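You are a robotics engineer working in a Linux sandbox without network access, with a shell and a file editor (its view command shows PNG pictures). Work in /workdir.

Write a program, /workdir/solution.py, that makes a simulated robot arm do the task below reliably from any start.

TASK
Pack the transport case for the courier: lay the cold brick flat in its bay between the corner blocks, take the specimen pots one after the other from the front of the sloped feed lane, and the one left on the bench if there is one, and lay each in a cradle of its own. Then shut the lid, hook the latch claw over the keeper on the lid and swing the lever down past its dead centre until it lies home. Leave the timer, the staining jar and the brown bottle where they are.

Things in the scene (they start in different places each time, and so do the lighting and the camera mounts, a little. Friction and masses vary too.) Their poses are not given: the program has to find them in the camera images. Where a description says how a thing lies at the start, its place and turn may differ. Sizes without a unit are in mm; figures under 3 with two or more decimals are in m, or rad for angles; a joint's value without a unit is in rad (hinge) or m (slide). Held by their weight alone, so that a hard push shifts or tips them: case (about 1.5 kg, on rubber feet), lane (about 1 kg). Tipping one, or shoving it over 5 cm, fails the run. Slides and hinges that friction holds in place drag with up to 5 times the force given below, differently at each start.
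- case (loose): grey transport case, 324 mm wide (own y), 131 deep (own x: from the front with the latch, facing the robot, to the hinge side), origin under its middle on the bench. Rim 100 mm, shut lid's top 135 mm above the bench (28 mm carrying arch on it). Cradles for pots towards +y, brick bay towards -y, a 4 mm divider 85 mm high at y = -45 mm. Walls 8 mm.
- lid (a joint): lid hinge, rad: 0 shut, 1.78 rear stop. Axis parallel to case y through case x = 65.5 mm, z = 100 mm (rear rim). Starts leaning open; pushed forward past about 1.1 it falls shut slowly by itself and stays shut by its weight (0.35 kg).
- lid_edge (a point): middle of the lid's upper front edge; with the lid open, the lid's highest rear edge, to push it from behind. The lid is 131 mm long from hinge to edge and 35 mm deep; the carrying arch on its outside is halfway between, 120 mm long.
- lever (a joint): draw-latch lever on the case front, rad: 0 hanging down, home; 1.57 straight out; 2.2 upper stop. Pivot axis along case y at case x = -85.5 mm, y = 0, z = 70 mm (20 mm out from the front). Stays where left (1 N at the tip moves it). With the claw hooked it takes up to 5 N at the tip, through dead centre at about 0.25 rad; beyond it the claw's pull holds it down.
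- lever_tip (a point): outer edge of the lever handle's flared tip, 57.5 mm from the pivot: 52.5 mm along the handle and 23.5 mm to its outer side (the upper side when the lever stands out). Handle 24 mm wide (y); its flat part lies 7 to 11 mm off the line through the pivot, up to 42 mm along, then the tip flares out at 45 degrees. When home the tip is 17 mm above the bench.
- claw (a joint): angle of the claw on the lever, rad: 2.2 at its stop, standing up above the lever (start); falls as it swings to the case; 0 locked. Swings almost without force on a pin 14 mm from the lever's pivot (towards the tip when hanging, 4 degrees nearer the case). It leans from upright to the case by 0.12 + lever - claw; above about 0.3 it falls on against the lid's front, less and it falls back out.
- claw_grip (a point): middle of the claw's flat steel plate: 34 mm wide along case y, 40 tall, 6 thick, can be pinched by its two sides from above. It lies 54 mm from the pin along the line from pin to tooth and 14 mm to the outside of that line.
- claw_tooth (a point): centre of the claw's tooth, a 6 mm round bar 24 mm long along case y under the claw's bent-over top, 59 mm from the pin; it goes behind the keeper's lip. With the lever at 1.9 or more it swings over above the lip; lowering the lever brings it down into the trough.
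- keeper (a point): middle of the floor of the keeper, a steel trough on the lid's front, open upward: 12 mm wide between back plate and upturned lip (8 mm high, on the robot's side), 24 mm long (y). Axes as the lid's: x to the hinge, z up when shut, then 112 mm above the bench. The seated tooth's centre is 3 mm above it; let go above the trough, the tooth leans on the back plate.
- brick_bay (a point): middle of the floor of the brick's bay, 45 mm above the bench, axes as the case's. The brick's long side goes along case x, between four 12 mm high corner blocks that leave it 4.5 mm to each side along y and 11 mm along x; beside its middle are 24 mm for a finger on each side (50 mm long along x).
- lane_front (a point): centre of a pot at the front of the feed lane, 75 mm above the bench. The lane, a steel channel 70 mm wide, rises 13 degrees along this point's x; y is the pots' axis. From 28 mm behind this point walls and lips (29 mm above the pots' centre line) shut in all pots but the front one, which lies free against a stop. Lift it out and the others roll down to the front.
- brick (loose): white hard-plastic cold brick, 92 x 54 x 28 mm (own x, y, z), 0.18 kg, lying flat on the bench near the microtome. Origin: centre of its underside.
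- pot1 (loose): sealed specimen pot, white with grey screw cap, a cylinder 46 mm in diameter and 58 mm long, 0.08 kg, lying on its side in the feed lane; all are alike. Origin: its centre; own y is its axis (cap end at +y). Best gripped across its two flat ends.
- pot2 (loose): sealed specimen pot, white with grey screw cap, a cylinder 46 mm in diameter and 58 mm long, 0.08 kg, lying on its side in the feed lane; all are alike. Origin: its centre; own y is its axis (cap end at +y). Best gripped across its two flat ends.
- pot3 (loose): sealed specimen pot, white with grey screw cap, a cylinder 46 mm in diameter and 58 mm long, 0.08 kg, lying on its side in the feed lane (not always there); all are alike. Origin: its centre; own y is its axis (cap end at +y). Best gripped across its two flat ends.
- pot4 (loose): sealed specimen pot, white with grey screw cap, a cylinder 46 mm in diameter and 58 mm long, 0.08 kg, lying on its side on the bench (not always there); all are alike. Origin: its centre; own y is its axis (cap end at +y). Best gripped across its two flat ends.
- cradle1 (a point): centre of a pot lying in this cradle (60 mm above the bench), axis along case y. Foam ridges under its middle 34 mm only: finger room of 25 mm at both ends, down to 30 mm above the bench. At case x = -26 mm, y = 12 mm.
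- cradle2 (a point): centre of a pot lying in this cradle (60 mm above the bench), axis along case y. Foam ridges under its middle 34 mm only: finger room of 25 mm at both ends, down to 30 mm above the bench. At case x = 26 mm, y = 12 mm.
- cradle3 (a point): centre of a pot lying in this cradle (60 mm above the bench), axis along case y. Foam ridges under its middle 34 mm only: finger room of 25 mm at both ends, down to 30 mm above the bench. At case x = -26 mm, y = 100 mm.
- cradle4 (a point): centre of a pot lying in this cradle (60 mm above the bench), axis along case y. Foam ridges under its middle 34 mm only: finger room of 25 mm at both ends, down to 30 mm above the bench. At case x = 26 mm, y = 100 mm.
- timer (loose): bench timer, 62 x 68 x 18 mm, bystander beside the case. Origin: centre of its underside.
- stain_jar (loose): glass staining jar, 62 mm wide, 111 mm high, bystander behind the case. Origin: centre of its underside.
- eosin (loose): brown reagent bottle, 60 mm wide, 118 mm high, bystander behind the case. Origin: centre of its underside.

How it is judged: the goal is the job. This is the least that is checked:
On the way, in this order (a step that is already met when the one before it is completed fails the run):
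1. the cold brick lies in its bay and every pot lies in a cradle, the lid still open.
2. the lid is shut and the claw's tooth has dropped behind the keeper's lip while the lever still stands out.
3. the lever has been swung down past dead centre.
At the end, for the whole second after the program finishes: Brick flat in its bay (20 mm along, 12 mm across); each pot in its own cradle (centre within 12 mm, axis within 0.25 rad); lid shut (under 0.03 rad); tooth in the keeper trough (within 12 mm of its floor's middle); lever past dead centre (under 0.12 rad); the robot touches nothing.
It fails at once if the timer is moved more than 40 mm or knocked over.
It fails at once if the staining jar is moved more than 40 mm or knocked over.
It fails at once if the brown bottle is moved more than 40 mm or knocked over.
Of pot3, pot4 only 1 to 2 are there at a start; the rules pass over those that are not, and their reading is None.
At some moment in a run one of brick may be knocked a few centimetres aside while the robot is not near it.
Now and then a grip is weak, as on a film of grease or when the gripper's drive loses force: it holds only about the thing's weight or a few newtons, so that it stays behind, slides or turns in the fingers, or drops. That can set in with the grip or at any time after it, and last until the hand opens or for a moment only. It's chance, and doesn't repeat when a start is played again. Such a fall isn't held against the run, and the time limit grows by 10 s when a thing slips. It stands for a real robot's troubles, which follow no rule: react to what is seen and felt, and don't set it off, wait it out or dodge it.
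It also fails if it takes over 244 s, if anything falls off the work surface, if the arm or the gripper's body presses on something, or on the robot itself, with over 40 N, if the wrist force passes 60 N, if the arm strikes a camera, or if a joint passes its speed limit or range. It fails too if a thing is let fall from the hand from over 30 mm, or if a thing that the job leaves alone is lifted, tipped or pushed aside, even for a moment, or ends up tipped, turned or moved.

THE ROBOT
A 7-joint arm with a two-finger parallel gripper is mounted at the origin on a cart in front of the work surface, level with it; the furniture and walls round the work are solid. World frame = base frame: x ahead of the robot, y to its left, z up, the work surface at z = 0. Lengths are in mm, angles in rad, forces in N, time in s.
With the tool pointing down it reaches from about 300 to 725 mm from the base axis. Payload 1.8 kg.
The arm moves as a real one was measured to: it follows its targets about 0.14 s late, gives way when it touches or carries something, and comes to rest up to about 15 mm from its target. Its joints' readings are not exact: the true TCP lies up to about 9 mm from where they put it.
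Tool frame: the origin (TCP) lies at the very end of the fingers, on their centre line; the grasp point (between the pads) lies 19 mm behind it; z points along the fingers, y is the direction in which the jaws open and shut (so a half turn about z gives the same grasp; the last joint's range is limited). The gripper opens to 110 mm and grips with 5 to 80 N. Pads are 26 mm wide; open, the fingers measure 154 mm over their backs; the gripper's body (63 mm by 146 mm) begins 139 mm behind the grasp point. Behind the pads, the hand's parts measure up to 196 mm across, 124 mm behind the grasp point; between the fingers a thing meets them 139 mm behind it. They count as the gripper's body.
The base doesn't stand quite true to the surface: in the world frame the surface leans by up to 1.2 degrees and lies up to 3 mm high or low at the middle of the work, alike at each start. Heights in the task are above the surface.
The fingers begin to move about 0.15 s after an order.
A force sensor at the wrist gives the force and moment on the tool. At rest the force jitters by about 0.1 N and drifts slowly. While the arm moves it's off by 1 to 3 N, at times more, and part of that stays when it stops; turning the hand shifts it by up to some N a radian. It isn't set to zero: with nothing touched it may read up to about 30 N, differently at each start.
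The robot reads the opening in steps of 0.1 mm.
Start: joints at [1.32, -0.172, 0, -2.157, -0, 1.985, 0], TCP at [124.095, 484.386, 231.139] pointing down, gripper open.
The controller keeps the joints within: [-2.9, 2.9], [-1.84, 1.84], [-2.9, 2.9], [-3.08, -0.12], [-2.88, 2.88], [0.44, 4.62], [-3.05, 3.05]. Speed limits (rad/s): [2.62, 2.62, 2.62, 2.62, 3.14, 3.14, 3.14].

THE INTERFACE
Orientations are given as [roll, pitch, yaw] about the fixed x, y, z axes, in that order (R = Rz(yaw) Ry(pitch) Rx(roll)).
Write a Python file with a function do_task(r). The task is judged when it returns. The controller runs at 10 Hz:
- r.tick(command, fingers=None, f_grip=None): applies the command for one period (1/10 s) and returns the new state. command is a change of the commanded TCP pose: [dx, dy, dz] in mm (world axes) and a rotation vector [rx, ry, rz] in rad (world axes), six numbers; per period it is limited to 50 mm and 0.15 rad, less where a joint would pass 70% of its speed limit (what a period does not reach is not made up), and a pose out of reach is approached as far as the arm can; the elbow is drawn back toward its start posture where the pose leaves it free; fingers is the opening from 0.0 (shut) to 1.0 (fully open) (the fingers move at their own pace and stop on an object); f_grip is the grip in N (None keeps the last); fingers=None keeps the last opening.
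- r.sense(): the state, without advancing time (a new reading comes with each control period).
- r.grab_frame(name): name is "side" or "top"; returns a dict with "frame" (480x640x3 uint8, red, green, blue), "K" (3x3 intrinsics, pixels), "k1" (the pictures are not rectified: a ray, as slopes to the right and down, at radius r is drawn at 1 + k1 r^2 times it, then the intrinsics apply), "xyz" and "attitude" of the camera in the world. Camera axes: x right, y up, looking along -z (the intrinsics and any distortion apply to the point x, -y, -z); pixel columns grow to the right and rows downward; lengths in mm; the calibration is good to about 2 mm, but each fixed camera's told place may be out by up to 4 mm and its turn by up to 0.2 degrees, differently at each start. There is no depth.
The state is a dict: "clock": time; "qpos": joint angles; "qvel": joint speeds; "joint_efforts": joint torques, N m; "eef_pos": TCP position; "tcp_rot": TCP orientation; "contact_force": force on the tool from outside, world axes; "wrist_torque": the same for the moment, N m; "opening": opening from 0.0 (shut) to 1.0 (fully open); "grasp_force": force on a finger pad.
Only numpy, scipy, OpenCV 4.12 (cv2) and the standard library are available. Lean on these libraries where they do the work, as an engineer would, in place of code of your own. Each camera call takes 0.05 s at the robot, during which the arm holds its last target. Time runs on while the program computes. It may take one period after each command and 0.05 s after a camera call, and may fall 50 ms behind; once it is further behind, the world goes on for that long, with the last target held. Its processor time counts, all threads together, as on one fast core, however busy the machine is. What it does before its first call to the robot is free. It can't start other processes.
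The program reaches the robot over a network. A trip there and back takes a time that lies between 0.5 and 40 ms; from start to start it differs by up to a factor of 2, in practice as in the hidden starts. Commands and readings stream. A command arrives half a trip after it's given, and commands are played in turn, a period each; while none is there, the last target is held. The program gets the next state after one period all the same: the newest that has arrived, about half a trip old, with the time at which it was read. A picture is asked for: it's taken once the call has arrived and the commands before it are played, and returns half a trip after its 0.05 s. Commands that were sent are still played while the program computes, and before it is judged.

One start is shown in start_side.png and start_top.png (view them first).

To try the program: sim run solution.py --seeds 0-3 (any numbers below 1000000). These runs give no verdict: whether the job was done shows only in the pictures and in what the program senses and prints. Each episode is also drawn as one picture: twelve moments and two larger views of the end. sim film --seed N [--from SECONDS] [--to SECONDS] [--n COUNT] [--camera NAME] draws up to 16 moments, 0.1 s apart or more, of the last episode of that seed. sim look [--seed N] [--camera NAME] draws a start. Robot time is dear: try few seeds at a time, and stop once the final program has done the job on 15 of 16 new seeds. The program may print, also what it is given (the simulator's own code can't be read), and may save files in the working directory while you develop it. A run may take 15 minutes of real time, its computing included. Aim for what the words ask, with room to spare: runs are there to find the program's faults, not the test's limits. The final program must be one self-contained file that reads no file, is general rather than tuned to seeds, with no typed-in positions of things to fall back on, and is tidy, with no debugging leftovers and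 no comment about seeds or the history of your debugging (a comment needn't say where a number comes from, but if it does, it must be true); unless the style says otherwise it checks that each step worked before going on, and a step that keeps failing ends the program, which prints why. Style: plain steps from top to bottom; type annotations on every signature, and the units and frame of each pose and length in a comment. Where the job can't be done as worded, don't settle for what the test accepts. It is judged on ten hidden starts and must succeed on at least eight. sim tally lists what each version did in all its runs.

View /workdir/start_side.png

View /workdir/start_top.png

```bash
cd /workdir; ls -la; sim --help; sim run --help; sim look --help; sim film --help; nproc; python3 -V; python3 -c "import scipy,cv2,numpy;print(scipy.__version__,cv2.__version__,numpy.__version__)"
```

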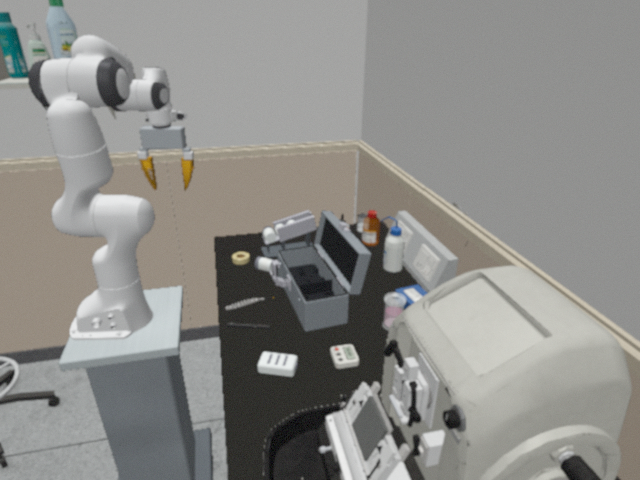

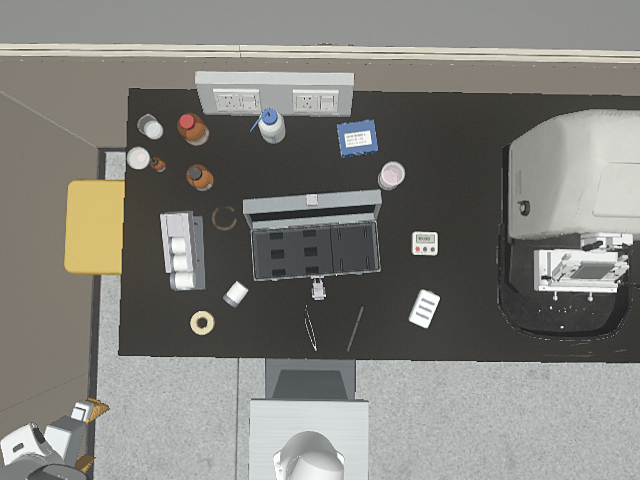

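```text
total 884
drwxr-xr-x  3 agent agent   4096 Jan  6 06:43 .
drwxr-xr-x 23 root  root    4096 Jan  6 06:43 ..
drwxr-xr-x  2 agent agent   4096 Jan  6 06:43 pics
-rw-r--r--  1 agent agent 457971 Jan  1  1970 start_side.png
-rw-r--r--  1 agent agent 430631 Jan  1  1970 start_top.png
usage: sim [-h] {run,look,film,tally} ...

positional arguments:
  {run,look,film,tally}

options:
  -h, --help            show this help message and exit
usage: sim run [-h] [--seeds SEEDS] [--film] program

positional arguments:
  program

options:
  -h, --help     show this help message and exit
  --seeds SEEDS
  --film
usage: sim look [-h] [--seed SEED] [--camera CAMERA]

options:
  -h, --help       show this help message and exit
  --seed SEED
  --camera CAMERA
usage: sim film [-h] [--seed SEED] [--from START] [--to STOP] [--n N]
                [--camera CAMERA]

options:
  -h, --help       show this help message and exit
  --seed SEED
  --from START
  --to STOP
  --n N
  --camera CAMERA
4
Python 3.13.15
1.16.1 4.12.0 2.3.5
```

```bash
cd /workdir; sim tally; sim look --seed 1; sim look --seed 2 --camera top; ls -la pics; python3 -c "import matplotlib; print('mpl')"; python3 -c "import PIL; print('pil')"; pip list 2>/dev/null | head -30
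```

```bash
cd /workdir; mkdir -p dev data; cat > dev/cap.py <<'E'
import numpy as np, pickle, time, os
def do_task(r):
    s=r.sense(); print(s)
    out={'s':s}
    for n in ('top','side'):
        out[n]=[r.grab_frame(n) for _ in range(4)]
        f=out[n][0]; print(n,{k:v for k,v in f.items() if k!='frame'})
    print(r.sense()['clock'], os.getcwd(), [a for a in dir(r) if not a.startswith('_')])
    i=0
    while os.path.exists(f'data/cap{i}.pkl'): i+=1
    pickle.dump(out,open(f'data/cap{i}.pkl','wb')); print('saved',i)
E
time sim run dev/cap.py --seeds 0-0; ls data pics
```

```text
no runs yet
picture: /workdir/pics/look_1.png
picture: /workdir/pics/look_2.png
total 904
drwxr-xr-x 2 agent agent   4096 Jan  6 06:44 .
drwxr-xr-x 3 agent agent   4096 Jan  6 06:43 ..
-rw-r--r-- 1 agent agent 461639 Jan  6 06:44 look_1.png
-rw-r--r-- 1 agent agent 454151 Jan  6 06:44 look_2.png
pil
Traceback (most recent call last):
  File "<string>", line 1, in <module>
    import matplotlib; print('mpl')
    ^^^^^^^^^^^^^^^^^
ModuleNotFoundError: No module named 'matplotlib'
```

```text
seed 0: ran (1.77 s)
  peaks (forces smoothed over 0.04 s; joint_speed as a share of its limit): {'wrist_N': 0.04, 'joint_speed': 0.0}
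  printed:
    {'clock': 0.0, 'qpos': array([ 1.31999557e+00, -1.71138079e-01, -1.47288605e-03, -2.15623652e+00,
           -1.63300573e-07,  1.98517193e+00,  8.43335143e-06]), 'qvel': array([-0.00374005, -0.00170982, -0.0029482 , -0.00014552,  0.00198058,
            0.0054121 ,  0.00044028]), 'joint_efforts': array([  0.45541489, -27.23680143,   0.44621952,  25.03826999,
             0.74744754,   2.61046241,  -0.0435111 ]), 'eef_pos': array([124.82478023, 484.40301437, 231.08083282]), 'tcp_rot': array([-3.14134196e+00, -7.33104803e-05,  1.31853581e+00]), 'contact_force': array([ 2.40748389,  4.57538373, -7.66046312]), 'wrist_torque': array([ 0.12026447, -0.14774139, -0.05180717]), 'grasp_force': 0.0, 'opening': 1.0004343891402716}
    top {'K': array([[539.69612171,   0.        , 309.49445136],
           [  0.        , 539.69612171, 234.02314239],
           [  0.        ,   0.        ,   1.        ]]), 'k1': -0.01895384594623677, 'xyz': array([ 492.79974892,   15.30976118, 1466.04691399]), 'attitude': array([ 6.86781674e-02,  3.76615430e-04, -1.56669276e+00])}
    side {'K': array([[435.25574197,   0.        , 316.3455383 ],
           [  0.        , 435.25574197, 244.67425513],
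           [  0.        ,   0.        ,   1.        ]]), 'k1': -0.013613851173585422, 'xyz': array([  288.28666096, -1132.1830505 ,   769.75806406]), 'attitude': array([ 1.08338996,  0.00882538, -0.24776847])}
    0.475 /workdir ['MotionError', 'grab_frame', 'sense', 'tick']
    saved 0
1 run
data:
cap0.pkl

pics:
look_1.png
look_2.png

real	0m9.372s
user	0m0.038s
sys	0m0.009s
```

```bash
cd /workdir; cat > dev/cap.py <<'E'
import numpy as np, pickle, time, os
def do_task(r):
    s=r.sense()
    out={'s':s}
    for n in ('top','side'):
        out[n]=[r.grab_frame(n) for _ in range(4)]
        f=out[n][0]; print(n,f['K'][0],f['K'][1,2],f['k1'],f['xyz'],f['attitude'])
    tag='%d'%abs(int(out['top'][0]['xyz'][0]*1000))
    pickle.dump(out,open(f'data/c_{tag}.pkl','wb')); print('saved',tag)
E
time sim run dev/cap.py --seeds 1-9 | tee data/cap.log; cp data/cap0.pkl data/s0.pkl
python3 - <<'E'
import re,os
t=open('/workdir/data/cap.log').read()
for s,tag in re.findall(r'seed (\d+):.*?saved (\d+)',t,re.S): os.rename(f'/workdir/data/c_{tag}.pkl',f'/workdir/data/s{s}.pkl')
E
ls data
```

```text
seed 1: ran (1.78 s)
  peaks (forces smoothed over 0.04 s; joint_speed as a share of its limit): {'wrist_N': 0.04, 'joint_speed': 0.0}
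  printed:
    top [539.69612171   0.         309.49445136] 234.02314239143192 -0.01895384594623677 [ 495.0823311     3.87018141 1463.15317633] [ 0.04400063 -0.00492769 -1.59025225]
    side [435.25574197   0.         316.3455383 ] 244.6742551336442 -0.013613851173585422 [  305.55181733 -1127.03122458   792.92807948] [ 1.05047086 -0.0015482  -0.23052073]
    saved 495082
seed 2: ran (1.79 s)
  peaks (forces smoothed over 0.04 s; joint_speed as a share of its limit): {'wrist_N': 0.04, 'joint_speed': 0.0}
  printed:
    top [539.69612171   0.         309.49445136] 234.02314239143192 -0.01895384594623677 [ 479.30026679   -2.75277887 1489.59690005] [ 0.06516399  0.00636671 -1.59985628]
    side [435.25574197   0.         316.3455383 ] 244.6742551336442 -0.013613851173585422 [  310.13704226 -1133.30512636   787.70005303] [ 1.08796029  0.00556974 -0.23572478]
    saved 479300
seed 3: ran (1.78 s)
  peaks (forces smoothed over 0.04 s; joint_speed as a share of its limit): {'wrist_N': 0.04, 'joint_speed': 0.0}
  printed:
    top [539.69612171   0.         309.49445136] 234.02314239143192 -0.01895384594623677 [ 494.83512116   -3.29395518 1485.11031902] [ 0.05176668  0.0063464  -1.58333468]
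    side [435.25574197   0.         316.3455383 ] 244.6742551336442 -0.013613851173585422 [  287.78627122 -1136.64707868   783.786869  ] [ 1.07235341 -0.03598967 -0.22965215]
    saved 494835
seed 4: ran (1.78 s)
  peaks (forces smoothed over 0.04 s; joint_speed as a share of its limit): {'wrist_N': 0.04, 'joint_speed': 0.0}
  printed:
    top [539.69612171   0.         309.49445136] 234.02314239143192 -0.01895384594623677 [ 496.58589266    3.36379736 1460.56964101] [ 0.0721251  -0.00333693 -1.60196538]
    side [435.25574197   0.         316.3455383 ] 244.6742551336442 -0.013613851173585422 [  295.59806802 -1125.06333087   793.88524752] [ 1.06969594 -0.03100351 -0.23609089]
    saved 496585
seed 5: ran (1.83 s)
  peaks (forces smoothed over 0.04 s; joint_speed as a share of its limit): {'wrist_N': 0.04, 'joint_speed': 0.0}
  printed:
    top [539.69612171   0.         309.49445136] 234.02314239143192 -0.01895384594623677 [ 468.99842134    3.22844452 1491.07049087] [ 7.80597044e-02 -2.28624426e-04 -1.58977204e+00]
    side [435.25574197   0.         316.3455383 ] 244.6742551336442 -0.013613851173585422 [  318.79606553 -1136.1681609    776.82362473] [ 1.08350584  0.00823335 -0.21519821]
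    saved 468998
seed 6: ran (1.82 s)
  peaks (forces smoothed over 0.04 s; joint_speed as a share of its limit): {'wrist_N': 0.04, 'joint_speed': 0.0}
  printed:
    top [539.69612171   0.         309.49445136] 234.02314239143192 -0.01895384594623677 [ 477.81951208  -15.19025298 1486.91608969] [ 0.06319956  0.00602767 -1.54668751]
    side [435.25574197   0.         316.3455383 ] 244.6742551336442 -0.013613851173585422 [  291.47208996 -1139.93723304   793.60243727] [ 1.07519052 -0.01534996 -0.23087432]
    saved 477819
seed 7: ran (1.79 s)
  peaks (forces smoothed over 0.04 s; joint_speed as a share of its limit): {'wrist_N': 0.04, 'joint_speed': 0.0}
  printed:
    top [539.69612171   0.         309.49445136] 234.02314239143192 -0.01895384594623677 [ 496.36342815   15.16536505 1458.27085613] [ 0.04706312 -0.02646486 -1.58659965]
    side [435.25574197   0.         316.3455383 ] 244.6742551336442 -0.013613851173585422 [  290.24983404 -1152.56621712   762.06833337] [ 1.09882993 -0.02946828 -0.22117756]
    saved 496363
seed 8: ran (1.79 s)
  peaks (forces smoothed over 0.04 s; joint_speed as a share of its limit): {'wrist_N': 0.04, 'joint_speed': 0.0}
  printed:
    top [539.69612171   0.         309.49445136] 234.02314239143192 -0.01895384594623677 [ 469.40994284   10.93130777 1480.24433687] [ 0.08077637 -0.01169932 -1.59811601]
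    side [435.25574197   0.         316.3455383 ] 244.6742551336442 -0.013613851173585422 [  316.34686614 -1122.0707873    784.87641398] [ 1.06152759  0.00507153 -0.2444123 ]
    saved 469409
seed 9: ran (1.78 s)
  peaks (forces smoothed over 0.04 s; joint_speed as a share of its limit): {'wrist_N': 0.04, 'joint_speed': 0.0}
  printed:
    top [539.69612171   0.         309.49445136] 234.02314239143192 -0.01895384594623677 [ 464.59492463   -2.80599222 1487.96734593] [ 0.07996519  0.01444534 -1.55903035]
    side [435.25574197   0.         316.3455383 ] 244.6742551336442 -0.013613851173585422 [  306.29269148 -1152.12449658   778.47102155] [ 1.08605949 -0.02639595 -0.21910388]
    saved 464594
9 run
cap.log
cap0.pkl
s0.pkl
s1.pkl
s2.pkl
s3.pkl
s4.pkl
s5.pkl
s6.pkl
s7.pkl
s8.pkl
s9.pkl

real	0m26.979s
user	0m0.034s
sys	0m0.011s
```

```bash
cd /workdir; cat > dev/u.py <<'E'
import numpy as np, cv2, pickle
from scipy.spatial.transform import Rotation as Rot
def load(s): return pickle.load(open(f'/workdir/data/s{s}.pkl','rb'))
def avg(fs): return np.mean([f['frame'] for f in fs],0)
def save(n,im): cv2.imwrite(f'/workdir/pics/{n}.png',np.clip(im,0,255).astype(np.uint8)[...,::-1])
def up(im,k): return cv2.resize(im.astype(np.float32),None,fx=k,fy=k,interpolation=cv2.INTER_CUBIC)
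def gam(im,g=0.6): return 255*(np.clip(im,0,255)/255)**g
E
cd dev; python3 - <<'E'
from u import *
ims=[up(avg(load(s)['top'])[90:380,110:510],1.6) for s in range(1,10)]
save('tops',np.vstack([np.hstack(ims[i*3:i*3+3]) for i in range(3)]))
d=load(0)
save('t0',gam(up(avg(d['top'])[160:350,140:460],5),.7))
save('s0',gam(up(avg(d['side'])[190:400,210:430],5),.7))
print(np.std([f['frame'] for f in d['top']],0).mean(),np.std([f['frame'] for f in d['side']],0).mean())
E
```

View /workdir/pics/tops.png

View /workdir/pics/t0.png

View /workdir/pics/s0.png

```text
0.8309271266628123 1.484866732445045
```

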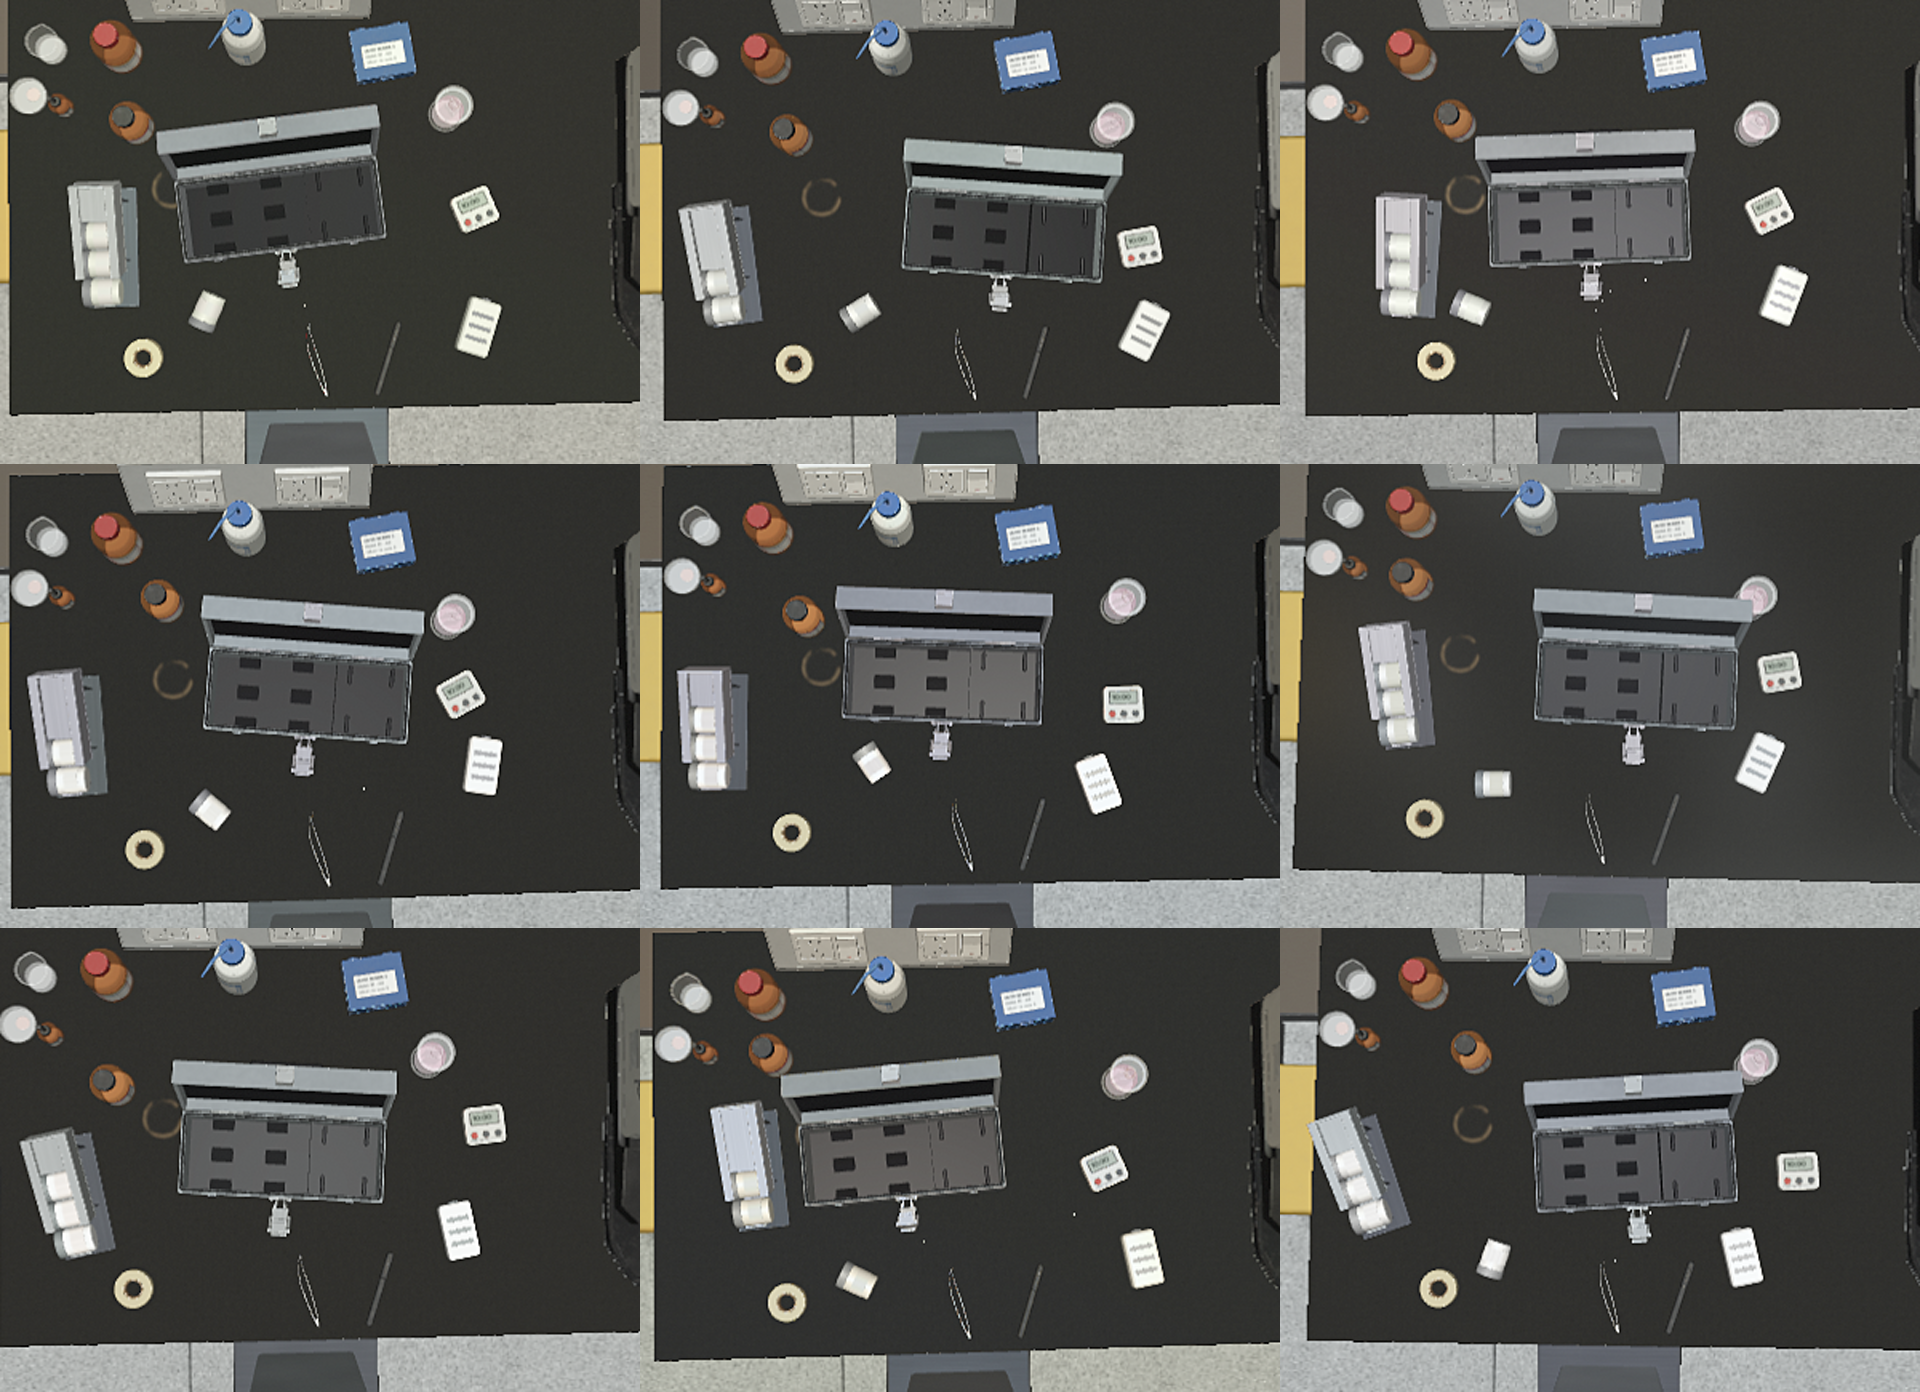

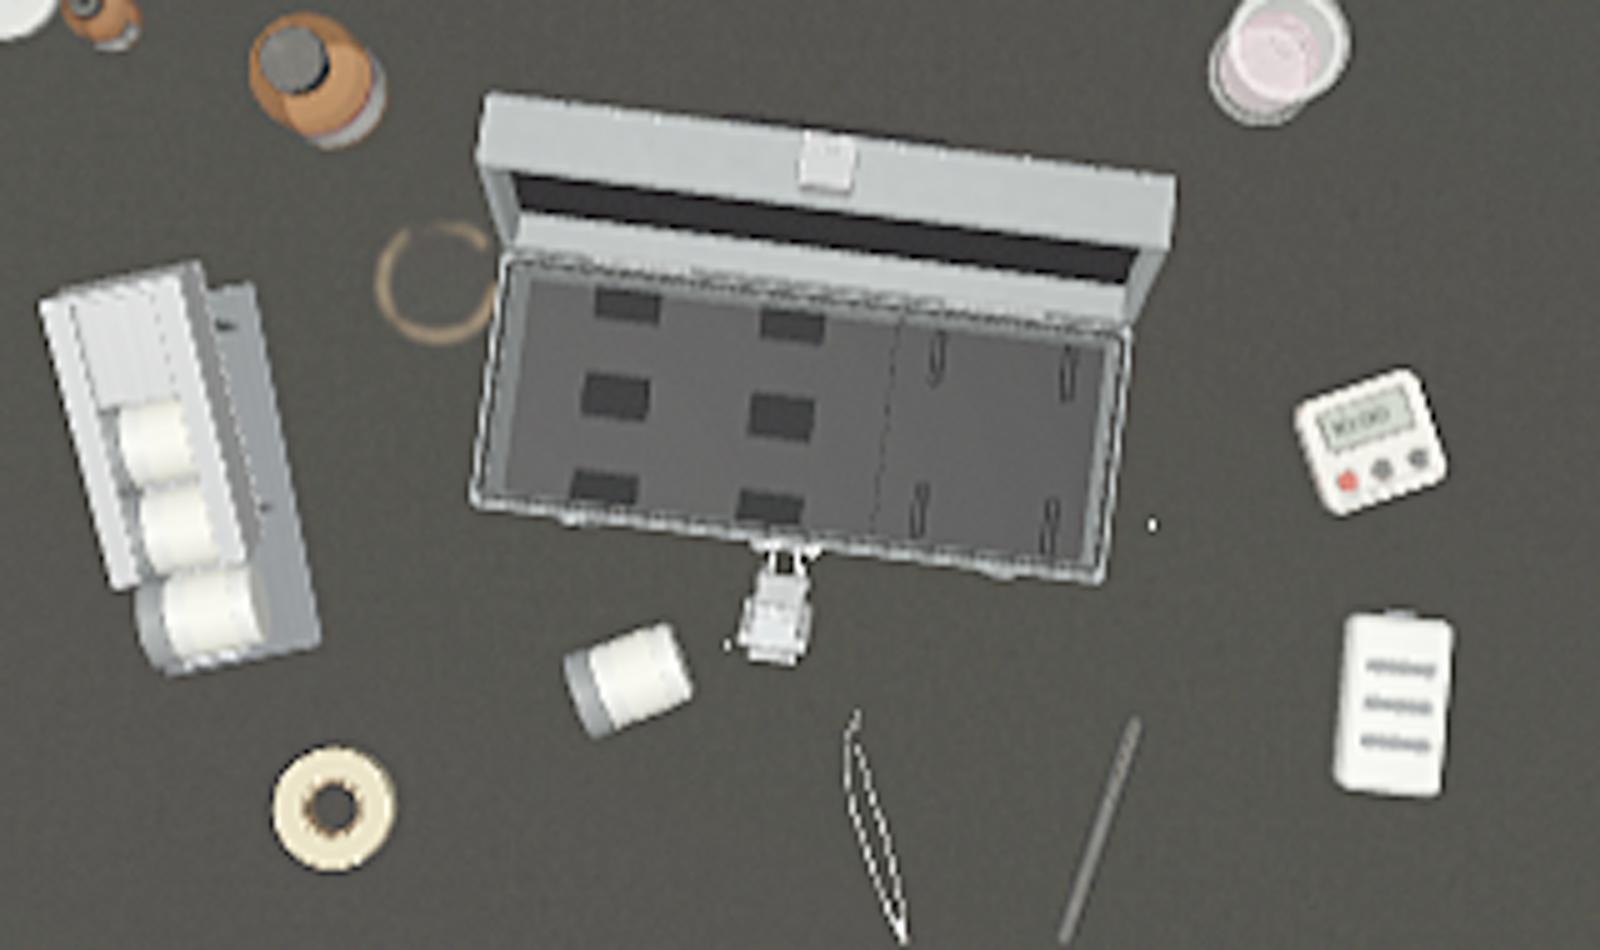

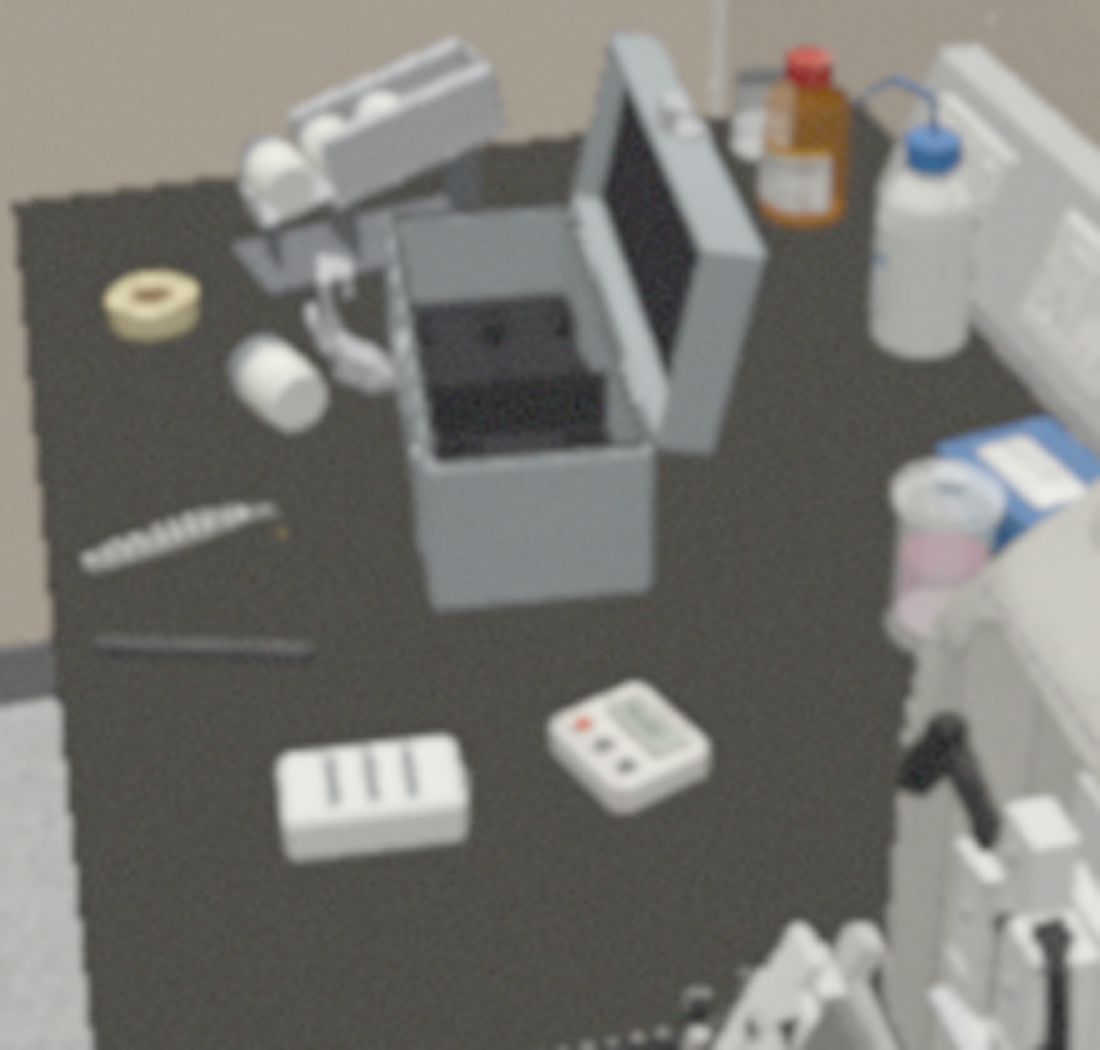

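```bash
cd /workdir/dev; cat >> u.py <<'E'
DH=[(0,333,0),(0,0,-np.pi/2),(0,316,np.pi/2),(82.5,0,np.pi/2),(-82.5,384,-np.pi/2),(0,0,np.pi/2),(88,0,np.pi/2)]
def fk(q,L=0,yaw=0,all=False):
    T=np.eye(4);Ts=[]
    for (a,d,al),t in zip(DH,q):
        ca,sa,ct,st=np.cos(al),np.sin(al),np.cos(t),np.sin(t)
        T=T@np.array([[ct,-st,0,a],[st*ca,ct*ca,-sa,-d*sa],[st*sa,ct*sa,ca,d*ca],[0,0,0,1]]);Ts.append(T)
    E=np.eye(4);E[2,3]=L;E[:3,:3]=Rot.from_euler('z',yaw).as_matrix()
    return Ts+[T@E] if all else T@E
def proj(f,P):
    R=Rot.from_euler('xyz',f['attitude']).as_matrix()
    c=(np.asarray(P,float)-f['xyz'])@R
    x=c[...,0]/-c[...,2];y=c[...,1]/c[...,2]
    k=1+f['k1']*(x*x+y*y);K=f['K']
    return np.stack([K[0,0]*x*k+K[0,2],K[1,1]*y*k+K[1,2]],-1)
def back(f,uv,z):
    uv=np.asarray(uv,float);K=f['K'];x=(uv[...,0]-K[0,2])/K[0,0];y=(uv[...,1]-K[1,2])/K[1,1]
    k=1+f['k1']*(x*x+y*y);x=x/k;y=y/k
    d=np.stack([x,-y,-np.ones_like(x)],-1)@Rot.from_euler('xyz',f['attitude']).as_matrix().T
    return f['xyz']+d*((z-f['xyz'][2])/d[...,2])[...,None]
E
python3 - <<'E'
from u import *
s=load(0)['s'];T=fk(s['qpos']);print(T, np.linalg.inv(T)@np.r_[s['eef_pos'],1], Rot.from_matrix(T[:3,:3].T@Rot.from_euler('xyz',s['tcp_rot']).as_matrix()).as_rotvec())
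f=load(0)['top'][0]
for n,uv,z in [('case',(300,243),100),('lanefront',(180,283),75),('pot4',(266,296),23),('brick',(419,301),28),('tape',(207,322),10),('timer',(414,248),18)]: print(n,back(f,uv,z))
f=load(1)['top'][0]
for uv in [(120,355),(500,355),(130,90),(500,150),(500,300),(262,118)]: print(uv,back(f,uv,0))
ims=[]
for s in range(10):
    a=avg(load(s)['side']); ims.append(gam(up(a[205:325,235:355],3.2),.8))
save('sides',np.vstack([np.hstack(ims[:5]),np.hstack(ims[5:])]))
E
```

View /workdir/pics/sides.png

```text
[[ 2.49593565e-01  9.68350661e-01 -2.24457333e-04  1.24902959e+02]
 [ 9.68350684e-01 -2.49593540e-01  1.33560688e-04  4.84356495e+02]
 [ 7.33104802e-05 -2.50689300e-04 -9.99999966e-01  5.79380821e+02]
 [ 0.00000000e+00  0.00000000e+00  0.00000000e+00  1.00000000e+00]] [ 3.19744231e-14 -7.95807864e-13  3.48300000e+02  1.00000000e+00] [ 1.91231503e-15  4.16184479e-17 -4.23949191e-16]
case [563.86079489  40.17752936 100.        ]
lanefront [460.91101548 348.62872683  75.        ]
pot4 [426.32827795 131.2850467   23.        ]
brick [ 414.93431755 -274.7540897    28.        ]
tape [355.71017774 289.73945923  10.        ]
timer [ 555.91174912 -264.6298832    18.        ]
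(120, 355) [243.31760406 511.65761578   0.        ]
(500, 355) [ 222.47391775 -512.64358065    0.        ]
(130, 90) [965.37071024 481.39990361   0.        ]
(500, 150) [ 780.12037289 -531.94361809    0.        ]
(500, 300) [ 370.41171456 -517.48495059    0.        ]
(262, 118) [880.15744028 119.38810078   0.        ]
```

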